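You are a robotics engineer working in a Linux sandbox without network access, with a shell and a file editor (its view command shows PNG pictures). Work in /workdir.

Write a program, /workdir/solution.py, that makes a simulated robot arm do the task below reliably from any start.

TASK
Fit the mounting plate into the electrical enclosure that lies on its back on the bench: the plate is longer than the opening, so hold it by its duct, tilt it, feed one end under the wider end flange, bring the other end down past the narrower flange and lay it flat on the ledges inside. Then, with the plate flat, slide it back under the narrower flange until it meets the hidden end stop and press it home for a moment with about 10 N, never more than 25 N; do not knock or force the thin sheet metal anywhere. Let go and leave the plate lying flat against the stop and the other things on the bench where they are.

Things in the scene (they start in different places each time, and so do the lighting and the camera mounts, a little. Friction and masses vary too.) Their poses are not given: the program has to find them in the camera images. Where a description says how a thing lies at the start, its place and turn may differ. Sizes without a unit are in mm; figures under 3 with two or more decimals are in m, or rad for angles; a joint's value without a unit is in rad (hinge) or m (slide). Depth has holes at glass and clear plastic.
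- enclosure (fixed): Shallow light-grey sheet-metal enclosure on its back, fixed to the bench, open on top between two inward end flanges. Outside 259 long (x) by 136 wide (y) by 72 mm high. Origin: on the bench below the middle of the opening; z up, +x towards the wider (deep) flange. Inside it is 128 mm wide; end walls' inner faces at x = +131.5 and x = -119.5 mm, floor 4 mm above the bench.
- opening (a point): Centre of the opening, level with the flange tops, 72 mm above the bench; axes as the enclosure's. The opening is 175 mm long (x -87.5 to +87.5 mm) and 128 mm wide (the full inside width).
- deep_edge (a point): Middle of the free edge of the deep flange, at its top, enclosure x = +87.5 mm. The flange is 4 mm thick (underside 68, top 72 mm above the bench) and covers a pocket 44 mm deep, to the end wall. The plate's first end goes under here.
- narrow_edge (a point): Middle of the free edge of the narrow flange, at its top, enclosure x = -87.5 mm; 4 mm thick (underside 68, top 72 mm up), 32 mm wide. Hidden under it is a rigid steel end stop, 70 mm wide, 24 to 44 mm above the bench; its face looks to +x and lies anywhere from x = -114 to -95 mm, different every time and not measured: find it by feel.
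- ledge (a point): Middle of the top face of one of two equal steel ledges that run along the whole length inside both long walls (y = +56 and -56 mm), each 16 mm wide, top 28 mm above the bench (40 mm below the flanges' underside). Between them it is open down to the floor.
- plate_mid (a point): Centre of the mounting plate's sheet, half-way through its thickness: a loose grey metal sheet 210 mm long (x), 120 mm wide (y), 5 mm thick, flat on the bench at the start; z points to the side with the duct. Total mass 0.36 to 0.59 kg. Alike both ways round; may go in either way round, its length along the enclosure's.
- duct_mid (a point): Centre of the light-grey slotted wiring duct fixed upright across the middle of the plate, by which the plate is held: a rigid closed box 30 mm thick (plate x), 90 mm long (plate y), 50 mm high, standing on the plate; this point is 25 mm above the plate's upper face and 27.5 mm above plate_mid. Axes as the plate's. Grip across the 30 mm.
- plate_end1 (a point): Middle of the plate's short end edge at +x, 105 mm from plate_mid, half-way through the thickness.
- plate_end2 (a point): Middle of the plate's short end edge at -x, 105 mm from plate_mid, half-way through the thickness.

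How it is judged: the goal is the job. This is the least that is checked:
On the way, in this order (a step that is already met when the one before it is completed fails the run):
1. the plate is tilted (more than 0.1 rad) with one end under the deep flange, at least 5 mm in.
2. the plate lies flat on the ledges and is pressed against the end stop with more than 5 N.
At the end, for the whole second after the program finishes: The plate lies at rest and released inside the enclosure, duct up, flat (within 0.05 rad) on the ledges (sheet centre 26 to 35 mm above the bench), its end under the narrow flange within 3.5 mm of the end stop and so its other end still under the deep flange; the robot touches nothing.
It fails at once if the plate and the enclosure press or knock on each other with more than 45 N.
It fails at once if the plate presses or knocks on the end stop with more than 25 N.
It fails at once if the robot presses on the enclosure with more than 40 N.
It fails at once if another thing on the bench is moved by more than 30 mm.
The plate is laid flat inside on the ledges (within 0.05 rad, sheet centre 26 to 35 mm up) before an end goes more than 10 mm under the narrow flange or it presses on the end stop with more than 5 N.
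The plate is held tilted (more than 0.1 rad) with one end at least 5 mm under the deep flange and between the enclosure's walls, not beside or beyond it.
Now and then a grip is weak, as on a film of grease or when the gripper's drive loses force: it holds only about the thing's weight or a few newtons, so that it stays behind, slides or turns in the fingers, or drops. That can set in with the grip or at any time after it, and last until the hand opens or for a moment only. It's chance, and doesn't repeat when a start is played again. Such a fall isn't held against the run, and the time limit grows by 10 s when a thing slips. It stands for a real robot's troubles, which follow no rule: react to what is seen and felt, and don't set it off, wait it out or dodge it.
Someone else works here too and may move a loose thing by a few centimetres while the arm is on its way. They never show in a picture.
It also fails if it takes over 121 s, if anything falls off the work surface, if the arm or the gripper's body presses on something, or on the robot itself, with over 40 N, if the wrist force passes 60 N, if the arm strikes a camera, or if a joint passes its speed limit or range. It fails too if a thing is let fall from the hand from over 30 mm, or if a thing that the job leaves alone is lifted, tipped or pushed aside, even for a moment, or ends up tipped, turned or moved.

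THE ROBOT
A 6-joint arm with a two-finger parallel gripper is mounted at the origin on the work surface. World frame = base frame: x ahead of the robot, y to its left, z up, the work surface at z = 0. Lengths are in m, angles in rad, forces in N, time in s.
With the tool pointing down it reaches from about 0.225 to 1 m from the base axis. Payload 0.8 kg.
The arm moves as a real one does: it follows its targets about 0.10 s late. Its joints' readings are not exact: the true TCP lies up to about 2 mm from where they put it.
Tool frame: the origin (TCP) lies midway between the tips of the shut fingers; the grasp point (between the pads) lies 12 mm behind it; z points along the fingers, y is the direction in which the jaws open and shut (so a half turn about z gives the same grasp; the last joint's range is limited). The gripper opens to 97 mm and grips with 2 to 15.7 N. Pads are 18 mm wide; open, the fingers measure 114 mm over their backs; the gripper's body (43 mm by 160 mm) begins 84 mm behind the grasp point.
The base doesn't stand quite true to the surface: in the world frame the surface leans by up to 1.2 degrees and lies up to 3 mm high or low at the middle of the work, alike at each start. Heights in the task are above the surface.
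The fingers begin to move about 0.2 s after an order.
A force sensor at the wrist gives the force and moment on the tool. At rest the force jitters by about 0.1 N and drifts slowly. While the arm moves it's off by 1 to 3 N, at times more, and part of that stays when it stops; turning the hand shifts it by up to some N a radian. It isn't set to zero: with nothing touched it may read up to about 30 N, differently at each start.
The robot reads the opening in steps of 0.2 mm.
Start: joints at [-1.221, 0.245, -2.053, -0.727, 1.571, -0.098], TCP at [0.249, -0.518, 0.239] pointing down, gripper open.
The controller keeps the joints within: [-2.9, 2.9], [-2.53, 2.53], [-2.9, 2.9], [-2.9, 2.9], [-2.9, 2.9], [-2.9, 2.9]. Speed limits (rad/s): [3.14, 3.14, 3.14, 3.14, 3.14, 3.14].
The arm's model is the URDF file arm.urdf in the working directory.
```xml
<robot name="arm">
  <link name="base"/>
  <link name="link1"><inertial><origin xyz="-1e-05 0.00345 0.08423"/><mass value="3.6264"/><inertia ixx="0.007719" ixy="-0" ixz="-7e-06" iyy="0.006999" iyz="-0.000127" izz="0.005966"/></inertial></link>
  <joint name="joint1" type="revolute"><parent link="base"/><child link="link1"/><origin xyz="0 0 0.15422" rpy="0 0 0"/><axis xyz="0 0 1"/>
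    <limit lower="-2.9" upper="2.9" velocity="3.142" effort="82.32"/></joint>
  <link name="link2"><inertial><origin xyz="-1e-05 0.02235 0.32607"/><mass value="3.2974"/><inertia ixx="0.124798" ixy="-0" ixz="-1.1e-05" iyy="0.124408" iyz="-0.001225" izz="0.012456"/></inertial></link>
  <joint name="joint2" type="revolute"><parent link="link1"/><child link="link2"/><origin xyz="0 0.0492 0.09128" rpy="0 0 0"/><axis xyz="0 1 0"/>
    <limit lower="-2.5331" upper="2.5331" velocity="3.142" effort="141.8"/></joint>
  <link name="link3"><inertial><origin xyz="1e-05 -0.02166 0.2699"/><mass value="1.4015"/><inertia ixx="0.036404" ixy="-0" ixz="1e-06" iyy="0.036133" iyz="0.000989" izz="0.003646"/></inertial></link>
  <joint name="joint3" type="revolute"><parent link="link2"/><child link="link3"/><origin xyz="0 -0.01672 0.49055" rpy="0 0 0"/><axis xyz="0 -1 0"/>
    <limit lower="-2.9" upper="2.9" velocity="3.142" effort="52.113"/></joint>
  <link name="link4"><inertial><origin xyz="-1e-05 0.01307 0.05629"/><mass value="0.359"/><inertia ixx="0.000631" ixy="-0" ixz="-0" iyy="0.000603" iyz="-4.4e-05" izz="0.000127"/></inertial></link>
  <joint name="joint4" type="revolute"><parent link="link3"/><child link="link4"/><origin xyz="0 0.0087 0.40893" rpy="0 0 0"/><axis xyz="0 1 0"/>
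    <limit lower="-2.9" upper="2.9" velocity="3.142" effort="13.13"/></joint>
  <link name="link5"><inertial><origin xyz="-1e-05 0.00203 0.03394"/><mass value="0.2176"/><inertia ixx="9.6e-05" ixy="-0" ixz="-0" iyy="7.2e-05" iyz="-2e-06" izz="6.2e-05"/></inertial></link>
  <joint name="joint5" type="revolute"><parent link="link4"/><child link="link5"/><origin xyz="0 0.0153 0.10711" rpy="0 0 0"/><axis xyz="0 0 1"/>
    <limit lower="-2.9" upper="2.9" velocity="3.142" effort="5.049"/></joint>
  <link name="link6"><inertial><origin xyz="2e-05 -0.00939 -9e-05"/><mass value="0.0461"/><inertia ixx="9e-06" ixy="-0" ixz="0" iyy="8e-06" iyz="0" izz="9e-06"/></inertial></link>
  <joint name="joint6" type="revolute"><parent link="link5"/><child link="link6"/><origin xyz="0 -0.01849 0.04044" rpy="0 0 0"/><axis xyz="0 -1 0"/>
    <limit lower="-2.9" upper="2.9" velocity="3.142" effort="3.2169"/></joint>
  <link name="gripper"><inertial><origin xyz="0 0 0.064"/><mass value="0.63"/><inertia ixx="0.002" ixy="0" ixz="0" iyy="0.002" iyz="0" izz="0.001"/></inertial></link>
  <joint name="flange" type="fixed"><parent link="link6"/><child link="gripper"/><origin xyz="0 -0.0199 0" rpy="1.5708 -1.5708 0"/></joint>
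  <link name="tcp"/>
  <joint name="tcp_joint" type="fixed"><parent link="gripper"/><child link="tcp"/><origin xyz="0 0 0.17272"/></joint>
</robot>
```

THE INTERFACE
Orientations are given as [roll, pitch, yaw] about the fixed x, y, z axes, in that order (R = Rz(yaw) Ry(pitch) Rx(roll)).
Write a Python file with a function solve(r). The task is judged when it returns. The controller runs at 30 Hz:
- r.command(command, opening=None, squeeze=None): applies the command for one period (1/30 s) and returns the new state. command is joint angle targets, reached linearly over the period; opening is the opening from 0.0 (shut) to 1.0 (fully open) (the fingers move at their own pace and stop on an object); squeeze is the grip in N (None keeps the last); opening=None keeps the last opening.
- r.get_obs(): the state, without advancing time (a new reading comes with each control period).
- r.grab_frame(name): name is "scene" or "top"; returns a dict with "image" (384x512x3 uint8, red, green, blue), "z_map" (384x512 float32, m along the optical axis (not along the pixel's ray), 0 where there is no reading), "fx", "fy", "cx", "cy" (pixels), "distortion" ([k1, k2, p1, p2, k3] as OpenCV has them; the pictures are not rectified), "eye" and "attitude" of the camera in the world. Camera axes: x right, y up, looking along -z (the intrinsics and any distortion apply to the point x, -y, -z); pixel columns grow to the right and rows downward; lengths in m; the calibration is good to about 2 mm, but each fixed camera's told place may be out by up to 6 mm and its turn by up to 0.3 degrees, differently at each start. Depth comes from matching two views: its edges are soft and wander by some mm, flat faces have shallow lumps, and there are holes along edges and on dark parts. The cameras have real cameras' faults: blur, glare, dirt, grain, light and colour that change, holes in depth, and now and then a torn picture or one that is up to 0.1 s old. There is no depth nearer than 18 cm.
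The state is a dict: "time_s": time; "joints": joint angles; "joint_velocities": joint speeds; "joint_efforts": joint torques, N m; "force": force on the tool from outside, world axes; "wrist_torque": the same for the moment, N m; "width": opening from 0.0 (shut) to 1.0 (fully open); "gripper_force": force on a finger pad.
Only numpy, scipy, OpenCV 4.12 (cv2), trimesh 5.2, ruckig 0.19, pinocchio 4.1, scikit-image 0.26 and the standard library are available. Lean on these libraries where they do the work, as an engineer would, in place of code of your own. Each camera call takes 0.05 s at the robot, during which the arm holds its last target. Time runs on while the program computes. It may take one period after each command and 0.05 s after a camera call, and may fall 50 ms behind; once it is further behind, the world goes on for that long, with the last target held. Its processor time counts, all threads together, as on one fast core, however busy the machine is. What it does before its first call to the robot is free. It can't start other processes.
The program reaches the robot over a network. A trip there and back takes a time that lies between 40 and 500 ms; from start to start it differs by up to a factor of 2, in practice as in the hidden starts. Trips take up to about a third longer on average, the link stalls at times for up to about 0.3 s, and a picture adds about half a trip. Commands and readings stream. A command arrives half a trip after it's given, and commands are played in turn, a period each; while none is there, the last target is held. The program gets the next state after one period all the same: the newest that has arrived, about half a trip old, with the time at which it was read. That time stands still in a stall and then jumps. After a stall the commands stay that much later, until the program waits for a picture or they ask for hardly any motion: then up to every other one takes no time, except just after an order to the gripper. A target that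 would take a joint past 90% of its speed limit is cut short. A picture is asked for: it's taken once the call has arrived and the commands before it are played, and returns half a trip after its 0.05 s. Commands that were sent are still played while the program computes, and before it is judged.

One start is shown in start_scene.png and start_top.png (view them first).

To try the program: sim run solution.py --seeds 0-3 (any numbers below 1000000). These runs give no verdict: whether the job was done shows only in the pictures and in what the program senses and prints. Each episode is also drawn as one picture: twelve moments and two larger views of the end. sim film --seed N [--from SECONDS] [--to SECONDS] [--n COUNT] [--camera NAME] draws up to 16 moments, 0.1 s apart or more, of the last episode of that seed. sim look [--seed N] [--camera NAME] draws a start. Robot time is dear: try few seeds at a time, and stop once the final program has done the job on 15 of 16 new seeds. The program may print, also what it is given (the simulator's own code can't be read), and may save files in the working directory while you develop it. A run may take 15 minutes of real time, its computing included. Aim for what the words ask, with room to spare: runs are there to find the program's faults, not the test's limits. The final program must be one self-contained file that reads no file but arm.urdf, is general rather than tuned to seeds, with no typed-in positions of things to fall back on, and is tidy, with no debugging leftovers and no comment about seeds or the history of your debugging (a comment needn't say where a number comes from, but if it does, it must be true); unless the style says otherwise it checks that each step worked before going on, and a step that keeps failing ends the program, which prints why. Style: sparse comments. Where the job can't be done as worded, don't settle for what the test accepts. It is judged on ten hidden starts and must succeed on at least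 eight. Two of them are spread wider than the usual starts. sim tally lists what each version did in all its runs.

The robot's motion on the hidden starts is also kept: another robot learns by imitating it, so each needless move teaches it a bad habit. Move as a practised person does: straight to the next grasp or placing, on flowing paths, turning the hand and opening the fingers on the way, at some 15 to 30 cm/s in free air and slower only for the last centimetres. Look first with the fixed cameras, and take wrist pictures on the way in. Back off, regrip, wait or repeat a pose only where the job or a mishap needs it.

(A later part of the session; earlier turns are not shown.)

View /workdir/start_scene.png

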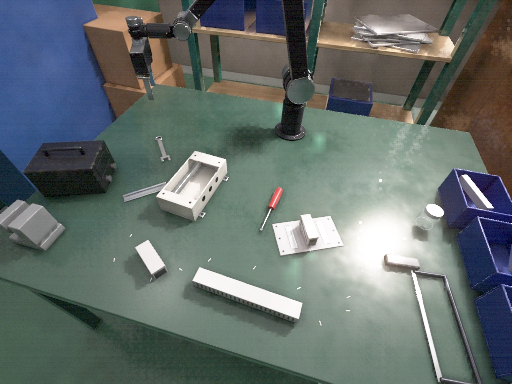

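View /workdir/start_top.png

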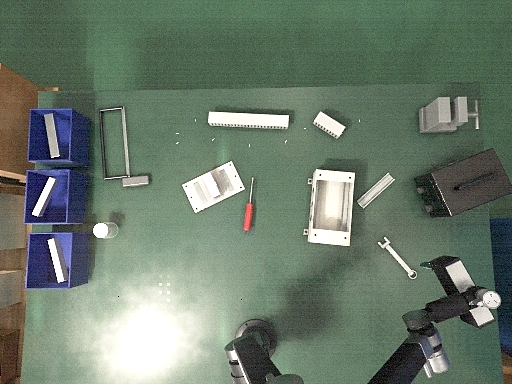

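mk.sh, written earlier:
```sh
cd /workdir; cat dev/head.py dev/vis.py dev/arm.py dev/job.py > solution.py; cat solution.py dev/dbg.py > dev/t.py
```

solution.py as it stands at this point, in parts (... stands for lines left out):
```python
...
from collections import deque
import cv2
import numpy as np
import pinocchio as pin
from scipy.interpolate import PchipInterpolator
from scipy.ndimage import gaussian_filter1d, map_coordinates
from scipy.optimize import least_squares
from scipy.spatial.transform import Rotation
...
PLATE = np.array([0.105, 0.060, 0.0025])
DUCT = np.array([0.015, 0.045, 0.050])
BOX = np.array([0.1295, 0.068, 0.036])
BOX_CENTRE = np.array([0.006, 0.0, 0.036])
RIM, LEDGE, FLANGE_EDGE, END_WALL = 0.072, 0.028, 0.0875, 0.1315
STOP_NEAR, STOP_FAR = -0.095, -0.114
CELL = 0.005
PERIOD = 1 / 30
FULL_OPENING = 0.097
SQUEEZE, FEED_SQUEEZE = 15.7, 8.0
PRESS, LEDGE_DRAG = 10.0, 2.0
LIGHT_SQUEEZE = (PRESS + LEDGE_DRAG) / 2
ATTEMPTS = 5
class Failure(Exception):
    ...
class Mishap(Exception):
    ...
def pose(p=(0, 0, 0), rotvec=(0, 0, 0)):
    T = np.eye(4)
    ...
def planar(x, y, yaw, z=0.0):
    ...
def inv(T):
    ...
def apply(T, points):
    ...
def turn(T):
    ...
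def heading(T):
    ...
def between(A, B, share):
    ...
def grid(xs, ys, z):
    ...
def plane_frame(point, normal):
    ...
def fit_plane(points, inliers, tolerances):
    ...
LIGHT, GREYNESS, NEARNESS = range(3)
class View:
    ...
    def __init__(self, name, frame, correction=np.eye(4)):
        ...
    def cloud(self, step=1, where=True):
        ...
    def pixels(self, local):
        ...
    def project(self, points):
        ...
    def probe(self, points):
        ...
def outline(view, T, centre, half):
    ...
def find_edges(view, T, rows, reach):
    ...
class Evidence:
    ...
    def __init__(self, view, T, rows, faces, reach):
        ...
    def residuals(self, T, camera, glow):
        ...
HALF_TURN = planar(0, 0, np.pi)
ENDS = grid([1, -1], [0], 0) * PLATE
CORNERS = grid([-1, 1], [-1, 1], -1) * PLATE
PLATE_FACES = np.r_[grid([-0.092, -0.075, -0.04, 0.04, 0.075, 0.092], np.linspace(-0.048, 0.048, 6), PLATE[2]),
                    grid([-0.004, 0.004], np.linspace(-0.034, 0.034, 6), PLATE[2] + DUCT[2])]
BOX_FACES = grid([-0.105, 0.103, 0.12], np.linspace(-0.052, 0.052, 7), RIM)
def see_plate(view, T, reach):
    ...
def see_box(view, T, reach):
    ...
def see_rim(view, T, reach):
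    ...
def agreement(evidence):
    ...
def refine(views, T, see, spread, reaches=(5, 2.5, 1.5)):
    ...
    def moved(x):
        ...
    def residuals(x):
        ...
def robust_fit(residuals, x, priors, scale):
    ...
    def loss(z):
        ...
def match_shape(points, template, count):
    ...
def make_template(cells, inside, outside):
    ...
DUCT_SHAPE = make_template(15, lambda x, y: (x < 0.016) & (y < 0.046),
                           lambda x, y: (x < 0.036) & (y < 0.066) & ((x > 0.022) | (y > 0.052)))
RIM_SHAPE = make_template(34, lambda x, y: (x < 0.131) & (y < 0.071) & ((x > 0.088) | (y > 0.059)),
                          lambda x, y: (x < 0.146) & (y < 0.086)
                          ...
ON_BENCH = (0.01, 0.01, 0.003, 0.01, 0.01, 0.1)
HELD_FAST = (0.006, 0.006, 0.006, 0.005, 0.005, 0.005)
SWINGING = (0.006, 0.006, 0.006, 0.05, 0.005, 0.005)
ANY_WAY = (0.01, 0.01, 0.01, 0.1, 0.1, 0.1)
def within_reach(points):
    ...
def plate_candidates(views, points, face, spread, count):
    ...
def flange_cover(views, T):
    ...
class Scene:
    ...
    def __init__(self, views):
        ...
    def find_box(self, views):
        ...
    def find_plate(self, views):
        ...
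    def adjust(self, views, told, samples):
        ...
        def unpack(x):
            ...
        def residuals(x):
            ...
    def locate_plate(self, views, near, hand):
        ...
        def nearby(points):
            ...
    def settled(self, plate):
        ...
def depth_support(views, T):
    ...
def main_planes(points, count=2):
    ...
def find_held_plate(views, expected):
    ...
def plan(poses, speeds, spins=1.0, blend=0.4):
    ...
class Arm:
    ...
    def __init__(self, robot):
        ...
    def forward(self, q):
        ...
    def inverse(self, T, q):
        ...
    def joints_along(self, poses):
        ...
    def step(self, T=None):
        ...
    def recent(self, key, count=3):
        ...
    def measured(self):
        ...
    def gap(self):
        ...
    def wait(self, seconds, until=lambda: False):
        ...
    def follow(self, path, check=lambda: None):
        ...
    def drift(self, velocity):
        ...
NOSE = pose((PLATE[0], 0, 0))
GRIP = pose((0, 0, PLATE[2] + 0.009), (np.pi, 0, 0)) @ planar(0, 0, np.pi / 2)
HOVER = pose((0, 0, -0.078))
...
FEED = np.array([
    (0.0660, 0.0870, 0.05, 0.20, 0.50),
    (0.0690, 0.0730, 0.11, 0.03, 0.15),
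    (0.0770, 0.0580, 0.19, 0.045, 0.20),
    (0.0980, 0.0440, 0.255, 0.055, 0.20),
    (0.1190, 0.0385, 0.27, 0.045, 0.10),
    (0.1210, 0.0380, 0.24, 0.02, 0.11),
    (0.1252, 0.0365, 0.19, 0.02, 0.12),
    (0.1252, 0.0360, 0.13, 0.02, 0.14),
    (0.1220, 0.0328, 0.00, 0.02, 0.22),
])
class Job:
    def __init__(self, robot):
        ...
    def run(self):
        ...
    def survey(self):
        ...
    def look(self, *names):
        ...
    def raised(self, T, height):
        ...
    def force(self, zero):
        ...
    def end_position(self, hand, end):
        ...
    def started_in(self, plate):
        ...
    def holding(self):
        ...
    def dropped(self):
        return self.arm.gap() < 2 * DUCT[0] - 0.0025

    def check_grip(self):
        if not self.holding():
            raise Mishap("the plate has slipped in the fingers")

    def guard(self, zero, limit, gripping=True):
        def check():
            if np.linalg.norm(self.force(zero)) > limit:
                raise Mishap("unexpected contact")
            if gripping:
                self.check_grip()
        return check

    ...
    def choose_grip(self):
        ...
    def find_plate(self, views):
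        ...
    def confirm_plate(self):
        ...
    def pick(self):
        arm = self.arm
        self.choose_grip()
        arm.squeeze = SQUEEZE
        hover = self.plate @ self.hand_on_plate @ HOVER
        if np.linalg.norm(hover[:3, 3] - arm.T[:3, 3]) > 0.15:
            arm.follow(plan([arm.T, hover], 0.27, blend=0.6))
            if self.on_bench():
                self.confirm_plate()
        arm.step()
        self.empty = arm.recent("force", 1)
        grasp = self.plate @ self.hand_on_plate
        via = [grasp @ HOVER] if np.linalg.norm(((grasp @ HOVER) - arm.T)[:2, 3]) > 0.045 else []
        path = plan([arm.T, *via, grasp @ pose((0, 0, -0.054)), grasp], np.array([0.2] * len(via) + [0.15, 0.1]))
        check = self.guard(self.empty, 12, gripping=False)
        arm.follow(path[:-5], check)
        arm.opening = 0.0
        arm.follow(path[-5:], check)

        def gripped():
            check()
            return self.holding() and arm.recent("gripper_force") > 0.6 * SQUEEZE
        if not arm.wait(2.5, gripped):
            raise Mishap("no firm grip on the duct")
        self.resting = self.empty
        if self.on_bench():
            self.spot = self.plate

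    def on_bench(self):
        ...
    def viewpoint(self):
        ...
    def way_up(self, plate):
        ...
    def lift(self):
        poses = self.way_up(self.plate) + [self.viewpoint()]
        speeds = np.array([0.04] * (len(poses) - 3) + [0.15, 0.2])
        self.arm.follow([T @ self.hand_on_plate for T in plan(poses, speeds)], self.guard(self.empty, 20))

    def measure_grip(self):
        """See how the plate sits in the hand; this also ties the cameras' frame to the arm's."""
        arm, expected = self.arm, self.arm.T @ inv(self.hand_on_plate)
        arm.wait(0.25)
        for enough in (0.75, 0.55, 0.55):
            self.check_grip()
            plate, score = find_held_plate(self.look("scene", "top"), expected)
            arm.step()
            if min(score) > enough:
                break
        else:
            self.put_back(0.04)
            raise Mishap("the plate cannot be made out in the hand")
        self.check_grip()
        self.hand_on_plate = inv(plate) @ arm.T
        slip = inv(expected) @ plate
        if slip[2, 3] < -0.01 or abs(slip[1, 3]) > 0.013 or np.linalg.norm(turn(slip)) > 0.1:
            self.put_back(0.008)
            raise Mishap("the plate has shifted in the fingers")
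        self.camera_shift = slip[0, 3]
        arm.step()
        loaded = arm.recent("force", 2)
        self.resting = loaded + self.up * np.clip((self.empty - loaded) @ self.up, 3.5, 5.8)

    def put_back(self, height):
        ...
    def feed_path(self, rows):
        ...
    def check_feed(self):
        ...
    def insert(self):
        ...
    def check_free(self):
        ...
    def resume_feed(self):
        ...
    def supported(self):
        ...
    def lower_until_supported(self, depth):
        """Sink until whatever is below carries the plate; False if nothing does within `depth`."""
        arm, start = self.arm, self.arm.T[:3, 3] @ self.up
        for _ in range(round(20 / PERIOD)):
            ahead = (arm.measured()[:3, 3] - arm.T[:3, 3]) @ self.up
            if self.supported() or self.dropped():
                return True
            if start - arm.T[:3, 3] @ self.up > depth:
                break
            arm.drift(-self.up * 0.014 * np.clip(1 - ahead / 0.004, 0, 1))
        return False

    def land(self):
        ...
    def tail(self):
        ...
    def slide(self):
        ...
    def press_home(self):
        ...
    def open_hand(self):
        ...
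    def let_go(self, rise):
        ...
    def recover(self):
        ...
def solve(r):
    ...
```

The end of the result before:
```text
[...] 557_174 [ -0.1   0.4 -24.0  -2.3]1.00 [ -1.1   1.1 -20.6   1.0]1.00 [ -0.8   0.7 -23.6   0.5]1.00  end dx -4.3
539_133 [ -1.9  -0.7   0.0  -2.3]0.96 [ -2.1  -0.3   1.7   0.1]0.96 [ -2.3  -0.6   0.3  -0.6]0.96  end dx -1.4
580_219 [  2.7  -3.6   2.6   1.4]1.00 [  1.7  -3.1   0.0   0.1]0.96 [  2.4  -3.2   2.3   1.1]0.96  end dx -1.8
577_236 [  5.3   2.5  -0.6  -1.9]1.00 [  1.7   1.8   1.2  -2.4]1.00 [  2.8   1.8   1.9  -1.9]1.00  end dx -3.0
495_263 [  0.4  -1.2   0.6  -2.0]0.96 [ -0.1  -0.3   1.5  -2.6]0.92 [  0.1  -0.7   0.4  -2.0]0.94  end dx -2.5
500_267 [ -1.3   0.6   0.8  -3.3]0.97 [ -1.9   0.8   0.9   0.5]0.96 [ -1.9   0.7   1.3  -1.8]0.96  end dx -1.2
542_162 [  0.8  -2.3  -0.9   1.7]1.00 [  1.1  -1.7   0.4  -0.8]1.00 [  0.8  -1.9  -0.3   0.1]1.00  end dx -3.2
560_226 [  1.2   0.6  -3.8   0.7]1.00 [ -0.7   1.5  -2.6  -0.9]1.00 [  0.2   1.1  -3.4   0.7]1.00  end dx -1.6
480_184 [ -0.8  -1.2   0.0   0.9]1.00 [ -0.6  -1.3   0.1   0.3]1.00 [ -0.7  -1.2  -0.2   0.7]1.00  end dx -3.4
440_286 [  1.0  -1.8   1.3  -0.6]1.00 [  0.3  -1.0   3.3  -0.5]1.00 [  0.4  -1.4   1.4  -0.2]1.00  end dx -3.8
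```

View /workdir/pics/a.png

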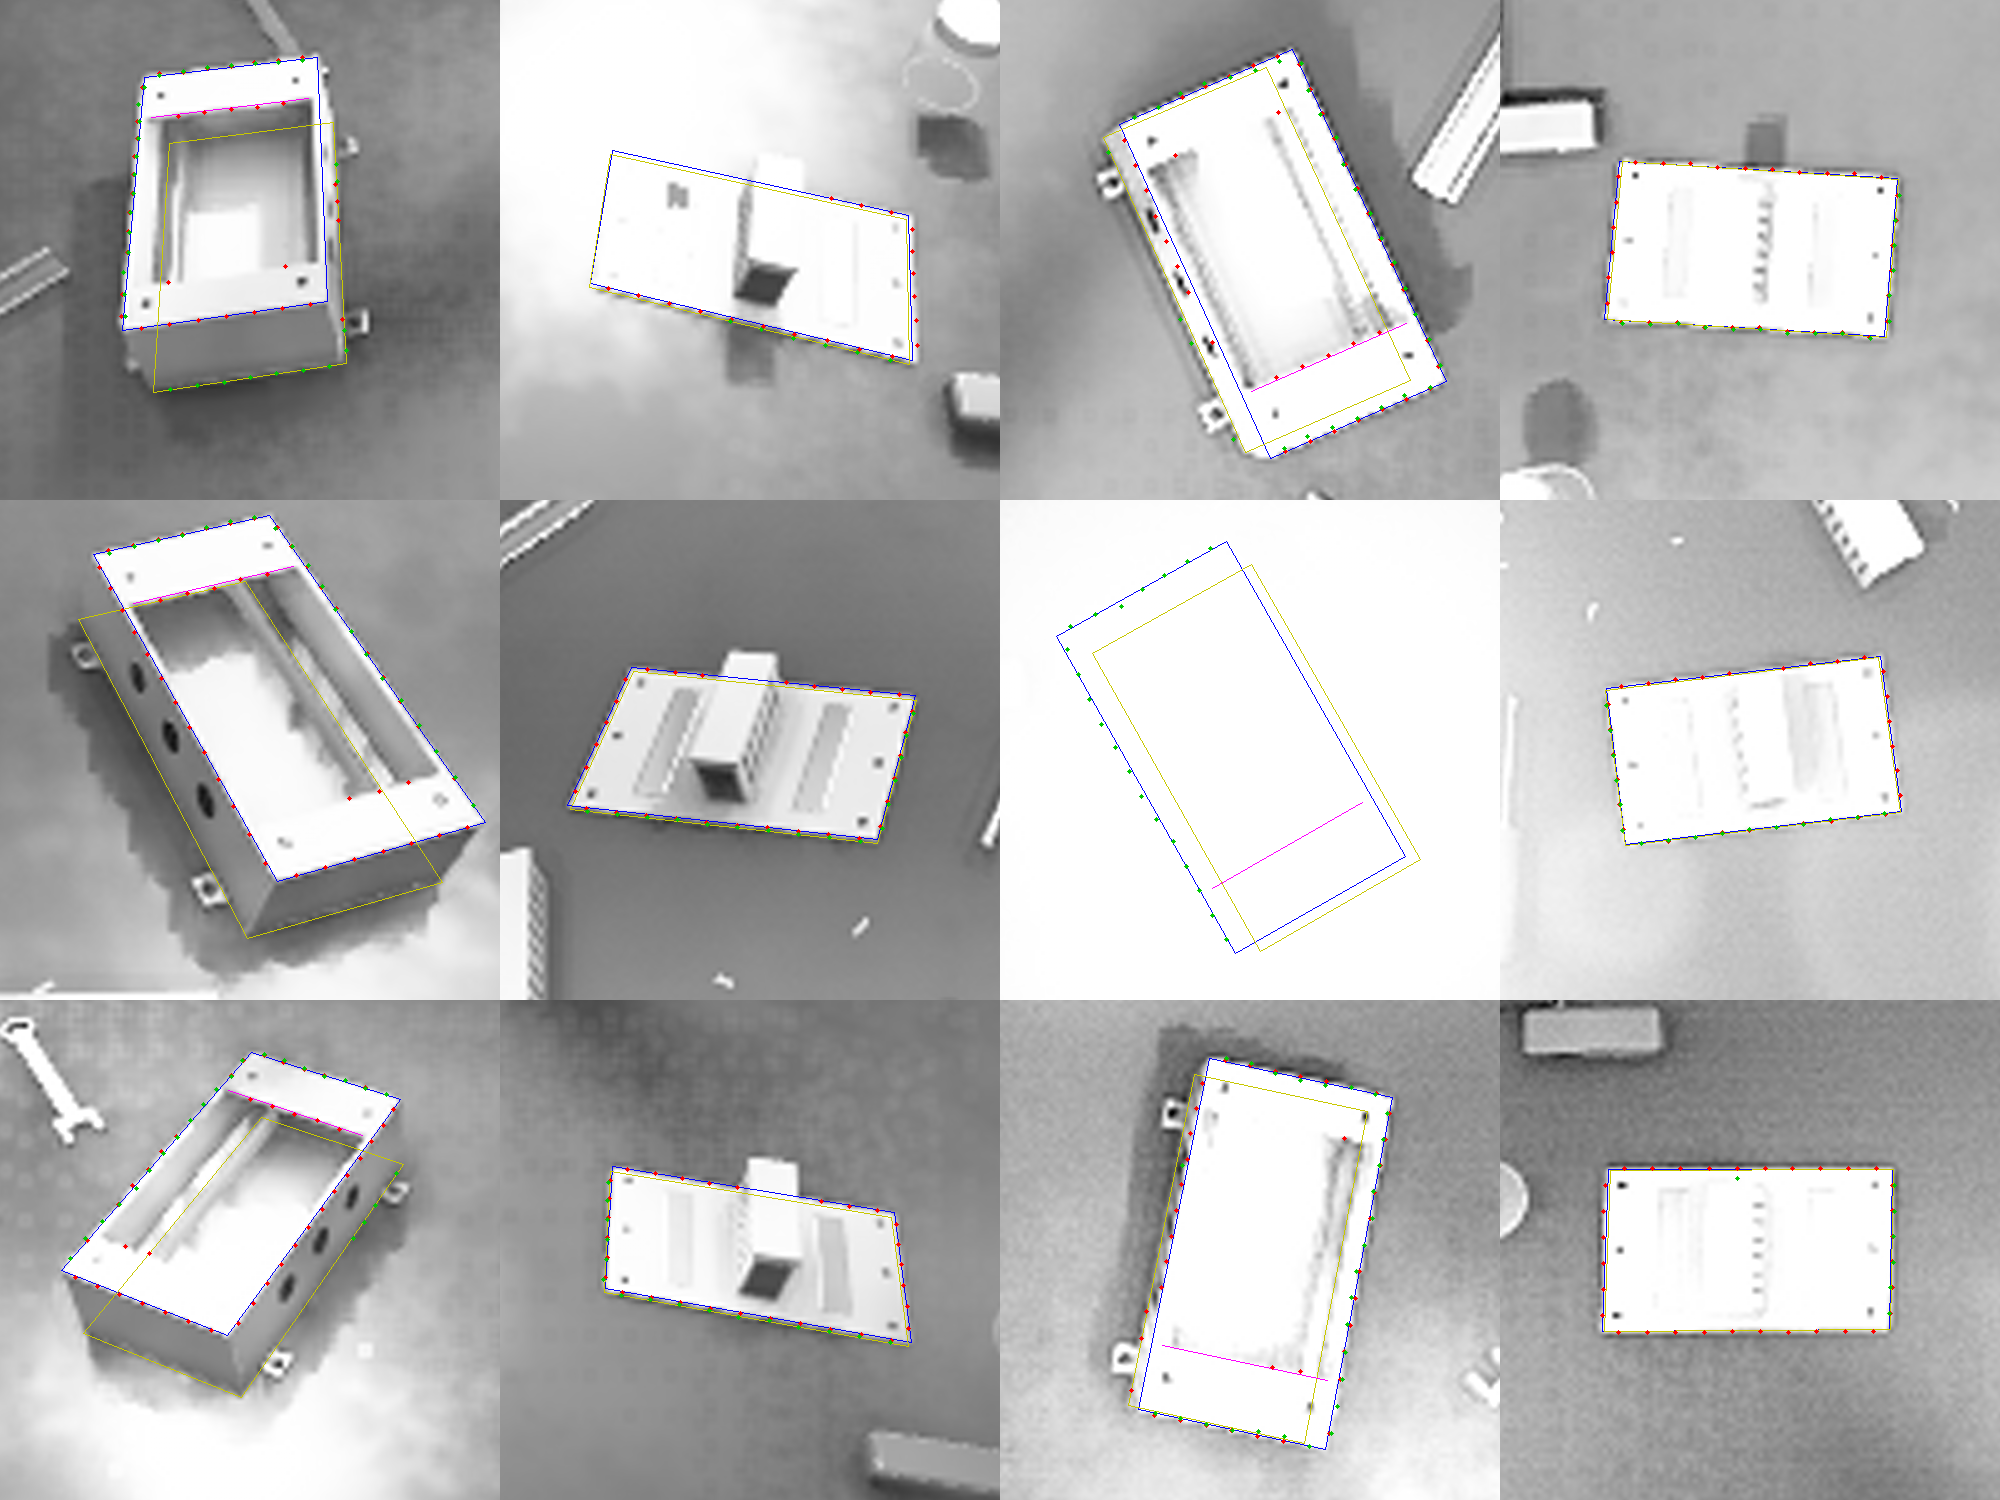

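```bash
cd /workdir; python - <<'E'
s=open('dev/job.py').read()
s=s.replace('''            if gripping:
                self.check_grip()
        return check''','''            if self.dropped():
                raise Mishap("the fingers are empty")
        return check''').replace("def guard(self, zero, limit, gripping=True)","def guard(self, limit)").replace("self.force(zero)) > limit","self.force(self.empty)) > limit")
s=s.replace("self.guard(self.empty, 12, gripping=False)","self.guard(12)").replace("self.guard(self.empty, ","self.guard(")
a=s.index("\n        def gripped"); b=s.index("        self.resting = self.empty")
s=s[:a]+'''        arm.wait(2.5, lambda: min(s["gripper_force"] for s in list(arm.readings)[-3:]) > 0.3 or self.dropped())
        if not self.holding() or arm.recent("gripper_force", 1) < 0.6 * SQUEEZE:
            raise Mishap("no firm grip on the duct")
'''+s[b:]
s=s.replace('''            self.check_grip()
            plate, score = find_held''','''            self.guard(20)()
            plate, score = find_held''')
s=s.replace('''        self.check_grip()
        self.hand_on_plate = inv(plate) @ arm.T''','''        self.hand_on_plate = inv(plate) @ arm.T''')
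s=s.replace("if slip[2, 3] < -0.01 or","if not self.holding() or slip[2, 3] < -0.01 or").replace("round(20 / PERIOD)","round(30 / PERIOD)")
open('dev/job.py','w').write(s)
E
sh dev/mk.sh; sed -n '/^# -* the job/,$p' solution.py; python -m pyflakes solution.py 2>&1 | head; awk 'length>120' solution.py
```

```bash
cd /workdir; sim run dev/t.py --seeds 103,109,116,115 | grep -v drawn
```

```text
# ---------------------------------------------------------------- the job

NOSE = pose((PLATE[0], 0, 0))
GRIP = pose((0, 0, PLATE[2] + 0.009), (np.pi, 0, 0)) @ planar(0, 0, np.pi / 2)
HOVER = pose((0, 0, -0.078))

# The plate's leading end in the enclosure: x, z, tilt, and the speed and rate of turn that lead there.
# It stays so low that a slipping plate comes to rest before the duct has left the fingers.
# The passage between end wall and narrow flange is taken slowly, where the joints track best.
FEED = np.array([
    (0.0660, 0.0870, 0.05, 0.20, 0.50),
    (0.0690, 0.0730, 0.11, 0.03, 0.15),
    (0.0770, 0.0580, 0.19, 0.045, 0.20),
    (0.0980, 0.0440, 0.255, 0.055, 0.20),
    (0.1190, 0.0385, 0.27, 0.045, 0.10),
    (0.1210, 0.0380, 0.24, 0.02, 0.11),
    (0.1252, 0.0365, 0.19, 0.02, 0.12),
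    (0.1252, 0.0360, 0.13, 0.02, 0.14),
    (0.1220, 0.0328, 0.00, 0.02, 0.22),
])


class Job:
    def __init__(self, robot):
        self.robot, self.arm = robot, Arm(robot)
        self.scene = self.survey()
        self.box, self.up = self.scene.box, self.scene.box[:3, 2]
        self.plate = self.scene.plate
        self.spot = self.plate
        self.hand_on_plate = self.empty = self.resting = None
        self.camera_shift = 0.0

    def run(self):
        for attempt in range(ATTEMPTS):
            try:
                if attempt:
                    self.recover()
                self.pick()
                if self.started_in(self.plate):
                    self.resume_feed()
                else:
                    self.lift()
                    self.insert()
                self.land()
                self.press_home()
                self.let_go(0.1)
                return
            except Mishap as mishap:
                print(f"{self.arm.readings[-1]['time_s']:.1f} s: {mishap}")
        raise Failure(f"no success in {ATTEMPTS} attempts")

    def survey(self):
        fallback, trouble = None, "the pictures do not match the enclosure and the plate"
        for _ in range(4):
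            try:
                scene = Scene([View(name, self.robot.grab_frame(name)) for name in ("scene", "top")])
            except Mishap as mishap:
                trouble = str(mishap)
                continue
            if scene.sure and (scene.sharp or fallback):
                return scene
            fallback = scene if scene.sure else fallback
        if fallback is None:
            raise Failure(trouble)
        return fallback

    def look(self, *names):
        return [View(name, self.robot.grab_frame(name), self.scene.corrections[name]) for name in names]

    def raised(self, T, height):
        return pose(self.up * height) @ T

    def force(self, zero):
        """Force on the hand beyond `zero`, in the enclosure's axes."""
        return self.box[:3, :3].T @ (self.arm.recent("force") - zero)

    def end_position(self, hand, end):
        """Where a hand pose puts the plate's leading (0) or trailing (1) end in the enclosure."""
        return apply(inv(self.box) @ hand @ inv(self.hand_on_plate), ENDS[end])

    def started_in(self, plate):
        """Whether the plate lies between the walls with its end towards the deep flange down on the ledges."""
        local = inv(self.box) @ plate
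        x, y, z = max(apply(local, ENDS), key=lambda end: end[0])
        return 0.03 < x < END_WALL + 0.01 and abs(y) < 0.01 and abs(z - LEDGE - PLATE[2]) < 0.01

    def holding(self):
        return abs(self.arm.gap() - 2 * DUCT[0]) < 0.0025

    def dropped(self):
        return self.arm.gap() < 2 * DUCT[0] - 0.0025

    def check_grip(self):
        if not self.holding():
            raise Mishap("the plate has slipped in the fingers")

    def guard(self, limit):
        def check():
            if np.linalg.norm(self.force(self.empty)) > limit:
                raise Mishap("unexpected contact")
            if self.dropped():
                raise Mishap("the fingers are empty")
        return check

    # ---- taking hold

    def choose_grip(self):
        """Pick the way round, for plate and hand, that needs least turning within the wrist's range."""
        options, viewpoint = [], self.viewpoint()
        for plate in (self.plate, self.plate @ HALF_TURN):
            if self.started_in(plate) and plate[:3, 0] @ self.box[:3, 0] < 0:
                continue
            for grip in (GRIP, GRIP @ HALF_TURN):
                poses = [plate @ grip, viewpoint @ grip, self.raised(self.box, LEDGE) @ grip]
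                wrist = self.arm.joints_along(poses)[:, 5]
                turns = [np.linalg.norm(turn(inv(A) @ B)) for A, B in zip([self.arm.T] + poses, poses)]
                options.append((turns[0] + 2 * turns[1] + 100 * max(abs(wrist).max() - 2.6, 0), plate, grip))
        _, self.plate, grip = min(options, key=lambda option: option[0])
        self.hand_on_plate = pose((-self.camera_shift * self.started_in(self.plate), 0, 0)) @ grip

    def find_plate(self, views):
        """Update the plate's pose; False if it is not seen."""
        found = self.scene.locate_plate(views, self.plate, self.arm.T)
        if found is None:
            return False
        self.plate = found if found[:3, 0] @ self.plate[:3, 0] > 0 else found @ HALF_TURN
        return True

    def confirm_plate(self):
        """Someone may have moved the plate while the arm was on its way."""
        plate, score = refine(self.look("scene"), self.plate, see_plate, ON_BENCH)
        if min(score) > 0.7 and np.linalg.norm(apply(plate, CORNERS) - apply(self.plate, CORNERS), axis=1).max() < 0.004:
            return
        for _ in range(4):
            if self.find_plate(self.look("scene", "top")):
                return
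        raise Mishap("the plate is no longer in sight")

    def pick(self):
        arm = self.arm
        self.choose_grip()
        arm.squeeze = SQUEEZE
        hover = self.plate @ self.hand_on_plate @ HOVER
        if np.linalg.norm(hover[:3, 3] - arm.T[:3, 3]) > 0.15:
            arm.follow(plan([arm.T, hover], 0.27, blend=0.6))
            if self.on_bench():
                self.confirm_plate()
        arm.step()
        self.empty = arm.recent("force", 1)
        grasp = self.plate @ self.hand_on_plate
        via = [grasp @ HOVER] if np.linalg.norm(((grasp @ HOVER) - arm.T)[:2, 3]) > 0.045 else []
        path = plan([arm.T, *via, grasp @ pose((0, 0, -0.054)), grasp], np.array([0.2] * len(via) + [0.15, 0.1]))
        check = self.guard(12)
        arm.follow(path[:-5], check)
        arm.opening = 0.0
        arm.follow(path[-5:], check)
        arm.wait(2.5, lambda: min(s["gripper_force"] for s in list(arm.readings)[-3:]) > 0.3 or self.dropped())
        if not self.holding() or arm.recent("gripper_force", 1) < 0.6 * SQUEEZE:
            raise Mishap("no firm grip on the duct")
        self.resting = self.empty
        if self.on_bench():
            self.spot = self.plate

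    def on_bench(self):
        return apply(inv(self.box) @ self.plate, CORNERS)[:, 2].max() < 0.006

    # ---- carrying

    def viewpoint(self):
        """The plate, level and square to the enclosure, as near to it as both cameras see it against the bench."""
        away = (inv(self.box) @ self.spot)[:2, 3]
        box = apply(self.box, np.r_[grid([-1, 1], [-1, 1], -1), grid([-1, 1], [-1, 1], 1)] * BOX + BOX_CENTRE)
        for distance in np.arange(0.16, 0.32, 0.01):
            plate = self.box @ pose((*(distance * away / np.linalg.norm(away)), RIM + 0.021))
            outlines = [[cv2.convexHull(view.project(points).astype(np.float32))
                         for points in (box, apply(plate, CORNERS * [1.1, 1.2, 1]))] for view in self.scene.views]
            if not any(cv2.intersectConvexConvex(*pair)[0] > 0 for pair in outlines):
                break
        return plate

    def way_up(self, plate):
        """Plate poses that lead from where it lies to a height at which it can be turned."""
        poses, local = [plate], inv(self.box) @ plate
        ends = apply(local, ENDS)
        low, high = ends[np.argsort(ends[:, 2])]
        if abs(low[1]) < BOX[1] and FLANGE_EDGE - 0.012 < abs(low[0]) < BOX[0] + 0.012 and low[2] < RIM - 0.005:
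            out = (high - low) / (2 * PLATE[0]) * (abs(low[0]) - FLANGE_EDGE + 0.014)
            poses += [self.raised(plate, 0.003), self.raised(pose(self.box[:3, :3] @ out) @ plate, 0.003)]
        beside = np.linalg.norm(np.maximum(abs(local[:2, 3] - BOX_CENTRE[:2]) - BOX[:2], 0)) < 0.16
        lowest = apply(inv(self.box) @ poses[-1], CORNERS)[:, 2].min()
        return poses + [self.raised(poses[-1], max((RIM + 0.012 if beside else 0.05) - lowest, 0.02))]

    def lift(self):
        poses = self.way_up(self.plate) + [self.viewpoint()]
        speeds = np.array([0.04] * (len(poses) - 3) + [0.15, 0.2])
        self.arm.follow([T @ self.hand_on_plate for T in plan(poses, speeds)], self.guard(20))

    def measure_grip(self):
        """See how the plate sits in the hand; this also ties the cameras' frame to the arm's."""
        arm, expected = self.arm, self.arm.T @ inv(self.hand_on_plate)
        arm.wait(0.25)
        for enough in (0.75, 0.55, 0.55):
            self.guard(20)()
            plate, score = find_held_plate(self.look("scene", "top"), expected)
            arm.step()
            if min(score) > enough:
                break
        else:
            self.put_back(0.04)
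            raise Mishap("the plate cannot be made out in the hand")
        self.hand_on_plate = inv(plate) @ arm.T
        slip = inv(expected) @ plate
        if not self.holding() or slip[2, 3] < -0.01 or abs(slip[1, 3]) > 0.013 or np.linalg.norm(turn(slip)) > 0.1:
            self.put_back(0.008)
            raise Mishap("the plate has shifted in the fingers")
        self.camera_shift = slip[0, 3]
        arm.step()
        loaded = arm.recent("force", 2)
        self.resting = loaded + self.up * np.clip((self.empty - loaded) @ self.up, 3.5, 5.8)

    def put_back(self, height):
        spot = self.spot if self.spot[:3, 0] @ self.plate[:3, 0] > 0 else self.spot @ HALF_TURN
        poses = [self.arm.T @ inv(self.hand_on_plate), self.way_up(spot)[-1], self.raised(spot, height)]
        self.arm.follow([T @ self.hand_on_plate for T in plan(poses, np.array([0.15, 0.08]))], self.guard(15))

    def feed_path(self, rows):
        poses = [self.box @ pose((x, 0, z), (0, tilt, 0)) for x, z, tilt in rows[:, :3]]
        poses = plan([self.arm.T @ inv(self.hand_on_plate) @ NOSE] + poses, rows[:, 3], rows[:, 4])
        return [T @ inv(NOSE) @ self.hand_on_plate for T in poses]

    def check_feed(self):
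        """A plate that has sagged in the fingers may be pushed back up them; anything more is a jam."""
        force = self.force(self.resting)
        if np.hypot(*force[:2]) > 10 or not -13 < force[2] < 20:
            raise Mishap("unexpected contact")
        self.check_grip()

    def insert(self):
        arm = self.arm
        for _ in range(2):
            self.measure_grip()
            path = self.feed_path(FEED)
            inside = next(i for i, T in enumerate(path) if self.end_position(T, 0)[2] < RIM - 0.01)
            try:
                arm.follow(path[:inside], self.check_feed)
                arm.squeeze = FEED_SQUEEZE
                arm.follow(path[inside:], self.check_feed)
                return
            except Mishap as mishap:
                if (self.dropped() or arm.recent("gripper_force") < 0.6 * FEED_SQUEEZE
                        or self.end_position(arm.measured(), 0)[0] > FLANGE_EDGE):
                    raise
                print(f"{mishap} on the way in: backing out")
                reached = np.argmin([np.linalg.norm(T[:3, 3] - arm.T[:3, 3]) for T in path])
                back = [arm.T] + path[:reached][::-6] + [path[0]]
                speeds = np.linalg.norm(np.diff([T[:3, 3] for T in back], axis=0), axis=1) / (6 * PERIOD)
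                arm.squeeze = SQUEEZE
                arm.follow(plan(back, speeds + 0.005, 0.5), self.check_free)
        self.put_back(0.008)
        raise Mishap("the plate does not go in")

    def check_free(self):
        if self.dropped() or self.force(self.resting)[2] < -13:
            raise Mishap("the plate does not come back out")

    def resume_feed(self):
        """Carry on from where the plate has come to lie in the enclosure."""
        nose = inv(self.box) @ self.plate @ NOSE
        x, z, tilt = nose[0, 3], nose[2, 3], turn(nose)[1]
        if tilt < 0.04:
            return
        rows = FEED[(FEED[:, 0] > max(x, FLANGE_EDGE)) | (FEED[:, 2] < 0.2)]
        if tilt < 0.17:
            rows[:, 2] = np.minimum(rows[:, 2], tilt)
        self.arm.squeeze = FEED_SQUEEZE
        self.arm.follow(self.feed_path(np.r_[[(x, z + 0.008, tilt, 0.03, 0.2)], rows]), self.check_feed)

    # ---- by feel

    def supported(self):
        return self.force(self.resting)[2] > -1.5

    def lower_until_supported(self, depth):
        """Sink until whatever is below carries the plate; False if nothing does within `depth`."""
        arm, start = self.arm, self.arm.T[:3, 3] @ self.up
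        for _ in range(round(30 / PERIOD)):
            ahead = (arm.measured()[:3, 3] - arm.T[:3, 3]) @ self.up
            if self.supported() or self.dropped():
                return True
            if start - arm.T[:3, 3] @ self.up > depth:
                break
            arm.drift(-self.up * 0.014 * np.clip(1 - ahead / 0.004, 0, 1))
        return False

    def land(self):
        """Lay the plate on the ledges; the light grip lets it settle flat."""
        arm = self.arm
        arm.squeeze = LIGHT_SQUEEZE
        arm.follow(plan([arm.T, self.raised(arm.T, -0.0035)], 0.008, blend=0.2))
        if not arm.wait(0.8, self.supported) and not self.lower_until_supported(0.005):
            raise Mishap("the plate does not meet the ledges")
        self.check_grip()

    def tail(self):
        """Enclosure x of the plate's end under the narrow flange, while the duct leans on the pushing finger."""
        return self.end_position(self.arm.measured(), 1)[0] + self.arm.gap() / 2 - DUCT[0]

    def slide(self):
        """Push the plate along until the fingers give way, which they do at twice the squeeze."""
        arm, axes = self.arm, self.box[:3, :3]
        speed = 0.0
        while arm.gap() < 2 * DUCT[0] + 0.0012:
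            force = self.force(self.resting)
            target = self.end_position(arm.T, 1)[0]
            if force[0] > 1.8 * PRESS or self.dropped():
                raise Mishap("the grip misbehaves while sliding")
            if target < STOP_FAR - 0.022:
                raise Mishap("no end stop was felt")
            near = force[0] > 0.5 * PRESS or target < STOP_FAR - 0.01
            speed += np.clip((0.005 if near else 0.014) - speed, -0.003, 0.003)
            aside = 0.0002 * (force[1] - np.clip(force[1], -4, 4))
            arm.drift(axes @ [-speed, aside, 0])

    def press_home(self):
        arm = self.arm
        for retry in range(2):
            if retry:
                self.open_hand()
                arm.opening = 0.0
                if not arm.wait(2.5, self.holding):
                    raise Mishap("no grip on the duct")
            self.slide()
            arm.wait(0.4)
            push, pad, tail = self.force(self.resting)[0], arm.recent("gripper_force"), self.tail()
            if push > 0.7 * PRESS and pad > 0.8 * LIGHT_SQUEEZE and tail < STOP_NEAR + 0.005:
                print(f"pressed home: {push:.1f} N at the wrist, the plate's end at x = {1000 * tail:.0f} mm")
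                return
            print(f"pressing failed ({push:.1f} N, end at x = {1000 * tail:.0f} mm)")
        raise Mishap("the plate cannot be pressed home")

    def open_hand(self):
        """Open, and bring the hand back over the middle of the duct if it was pushing."""
        arm = self.arm
        target = arm.T
        if arm.squeeze == LIGHT_SQUEEZE and not self.dropped():
            ahead = self.box[:3, 0] @ (arm.measured()[:3, 3] - arm.T[:3, 3]) + arm.gap() / 2 - DUCT[0]
            target = pose(self.box[:3, 0] * ahead) @ arm.T
        arm.opening = 0.75
        arm.wait(0.25)
        arm.follow(plan([arm.T, target], 0.05, blend=0.2))
        if not arm.wait(3.0, lambda: arm.gap() > 0.055 and arm.recent("gripper_force", 1) < 1):
            raise Failure("the fingers do not open")

    def let_go(self, rise):
        self.open_hand()
        self.arm.follow(plan([self.arm.T, self.arm.T @ pose((0, 0, -rise))], 0.2))

    def recover(self):
        """Leave the plate supported, free the hand and find the plate again."""
        arm = self.arm
        arm.wait(0.5)
        if self.resting is not None:
            self.plate = arm.measured() @ inv(self.hand_on_plate)
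            if not self.lower_until_supported(0.11):
                raise Failure("the plate cannot be set down")
        self.resting = None
        height = apply(inv(self.box), arm.T[:3, 3])[2]
        self.let_go(np.clip(0.145 - height, 0.02, 0.09))
        for _ in range(4):
            if self.find_plate(self.look("scene", "top")):
                if self.plate[:3, 2] @ self.up < 0.7:
                    raise Failure("the plate lies too steeply to be gripped")
                return
        raise Failure("the plate cannot be found with its duct up")


def solve(r):
    try:
        Job(r).run()
    except Failure as failure:
        print(f"stopped: {failure}")
               for roll in np.linspace(-0.6, 0.6, 9) for y in np.linspace(-0.03, 0.03, 5) for sag in (0, 0.01, 0.02, 0.03)]
        if min(score) > 0.7 and np.linalg.norm(apply(plate, CORNERS) - apply(self.plate, CORNERS), axis=1).max() < 0.004:
```

```text
seed 103: ran (26.22 s, 0.38 s of it while the program computed)
  peaks (forces smoothed over 0.04 s; joint_speed as a share of its limit): {'wrist_N': 17.51, 'joint_speed': 0.22}; upsets: ['plate was moved 18 mm at 4.8 s']
  printed:
    file 463_342 box [ 463.1 -342.1] -157 plate [500.6 323.3] 86 pics 2
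    found True [-283.6 -584.6    2.4    0.8   10.  1095.9]
    held [ 3.7  1.9  1.6  1.2 -2.8  3.6] 0.93 0.94
    pressed home: 12.0 N at the wrist, the plate's end at x = -105 mm
    pick@1.5 confirm_plate@5.4 lift@9.4 insert@12.4 measure_grip@12.4 land@18.6 press_home@19.5 let_go@22.0
    clear wall/flange/entry/side [5.2 5.1 1.9 1.4] Fins 1.7
    seat Fmax [12.5  0.6 12.5] Fmin [-0.5 -2.9 -5.3] padmin 5.9
seed 109: ran (29.2 s, 0.43 s of it while the program computed)
  peaks (forces smoothed over 0.04 s; joint_speed as a share of its limit): {'wrist_N': 16.55, 'joint_speed': 0.63}
  printed:
    file 458_230 box [ 458.2 -231. ] 169 plate [408.2 330.3] 91 pics 2
    8.7 s: the fingers are empty
    found True [  155.   -539.4     2.7    -3.      2.3 -1354.7]
    held [0.7 1.9 1.6 3.  3.6 0.2] 0.98 0.94
    pressed home: 12.0 N at the wrist, the plate's end at x = -94 mm
    pick@1.2 confirm_plate@5.1 lift@7.7 recover@8.7 let_go@9.2 pick@11.9 lift@14.2 insert@16.7 measure_grip@16.7 land@22.9 press_home@23.7 let_go@25.3
    clear wall/flange/entry/side [4.1 4.6 3.5 3. ] Fins 1.9
    seat Fmax [12.3  0.9 12. ] Fmin [-0.9 -1.3 -5.2] padmin 0.0
seed 116: ran (21.09 s, 0.37 s of it while the program computed)
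  peaks (forces smoothed over 0.04 s; joint_speed as a share of its limit): {'wrist_N': 17.64, 'joint_speed': 0.53}
  printed:
    file 545_280 box [545.4 280.3] -152 plate [ 620. -236.] 95 pics 2
    held [-0.5  0.5  0.2 -0.8  5.6  0.8] 0.98 0.95
    pressed home: 12.0 N at the wrist, the plate's end at x = -105 mm
    pick@1.1 confirm_plate@3.4 lift@5.8 insert@8.2 measure_grip@8.2 land@14.2 press_home@15.1 let_go@17.4
    clear wall/flange/entry/side [ 4.6  4.5  2.5 -0.6] Fins 1.8
    seat Fmax [12.4  0.7 14.4] Fmin [-0.3 -0.6 -5.4] padmin 6.0
seed 115: ran (22.32 s, 0.38 s of it while the program computed)
  peaks (forces smoothed over 0.04 s; joint_speed as a share of its limit): {'wrist_N': 16.68, 'joint_speed': 0.3}
  printed:
    file 382_311 box [ 382.1 -311.1] -160 plate [587.2 158.4] 4 pics 2
    held [ 0.3  0.5  1.   0.5 -2.8  1. ] 0.96 0.95
    pressed home: 11.8 N at the wrist, the plate's end at x = -107 mm
    pick@1.1 confirm_plate@4.6 lift@6.9 insert@9.1 measure_grip@9.1 land@15.1 press_home@16.0 let_go@18.5
    clear wall/flange/entry/side [5.5 4.8 2.2 1.2] Fins 1.6
    seat Fmax [12.5  0.7 12. ] Fmin [-0.9 -2.1 -5.7] padmin 5.9
4 run
```

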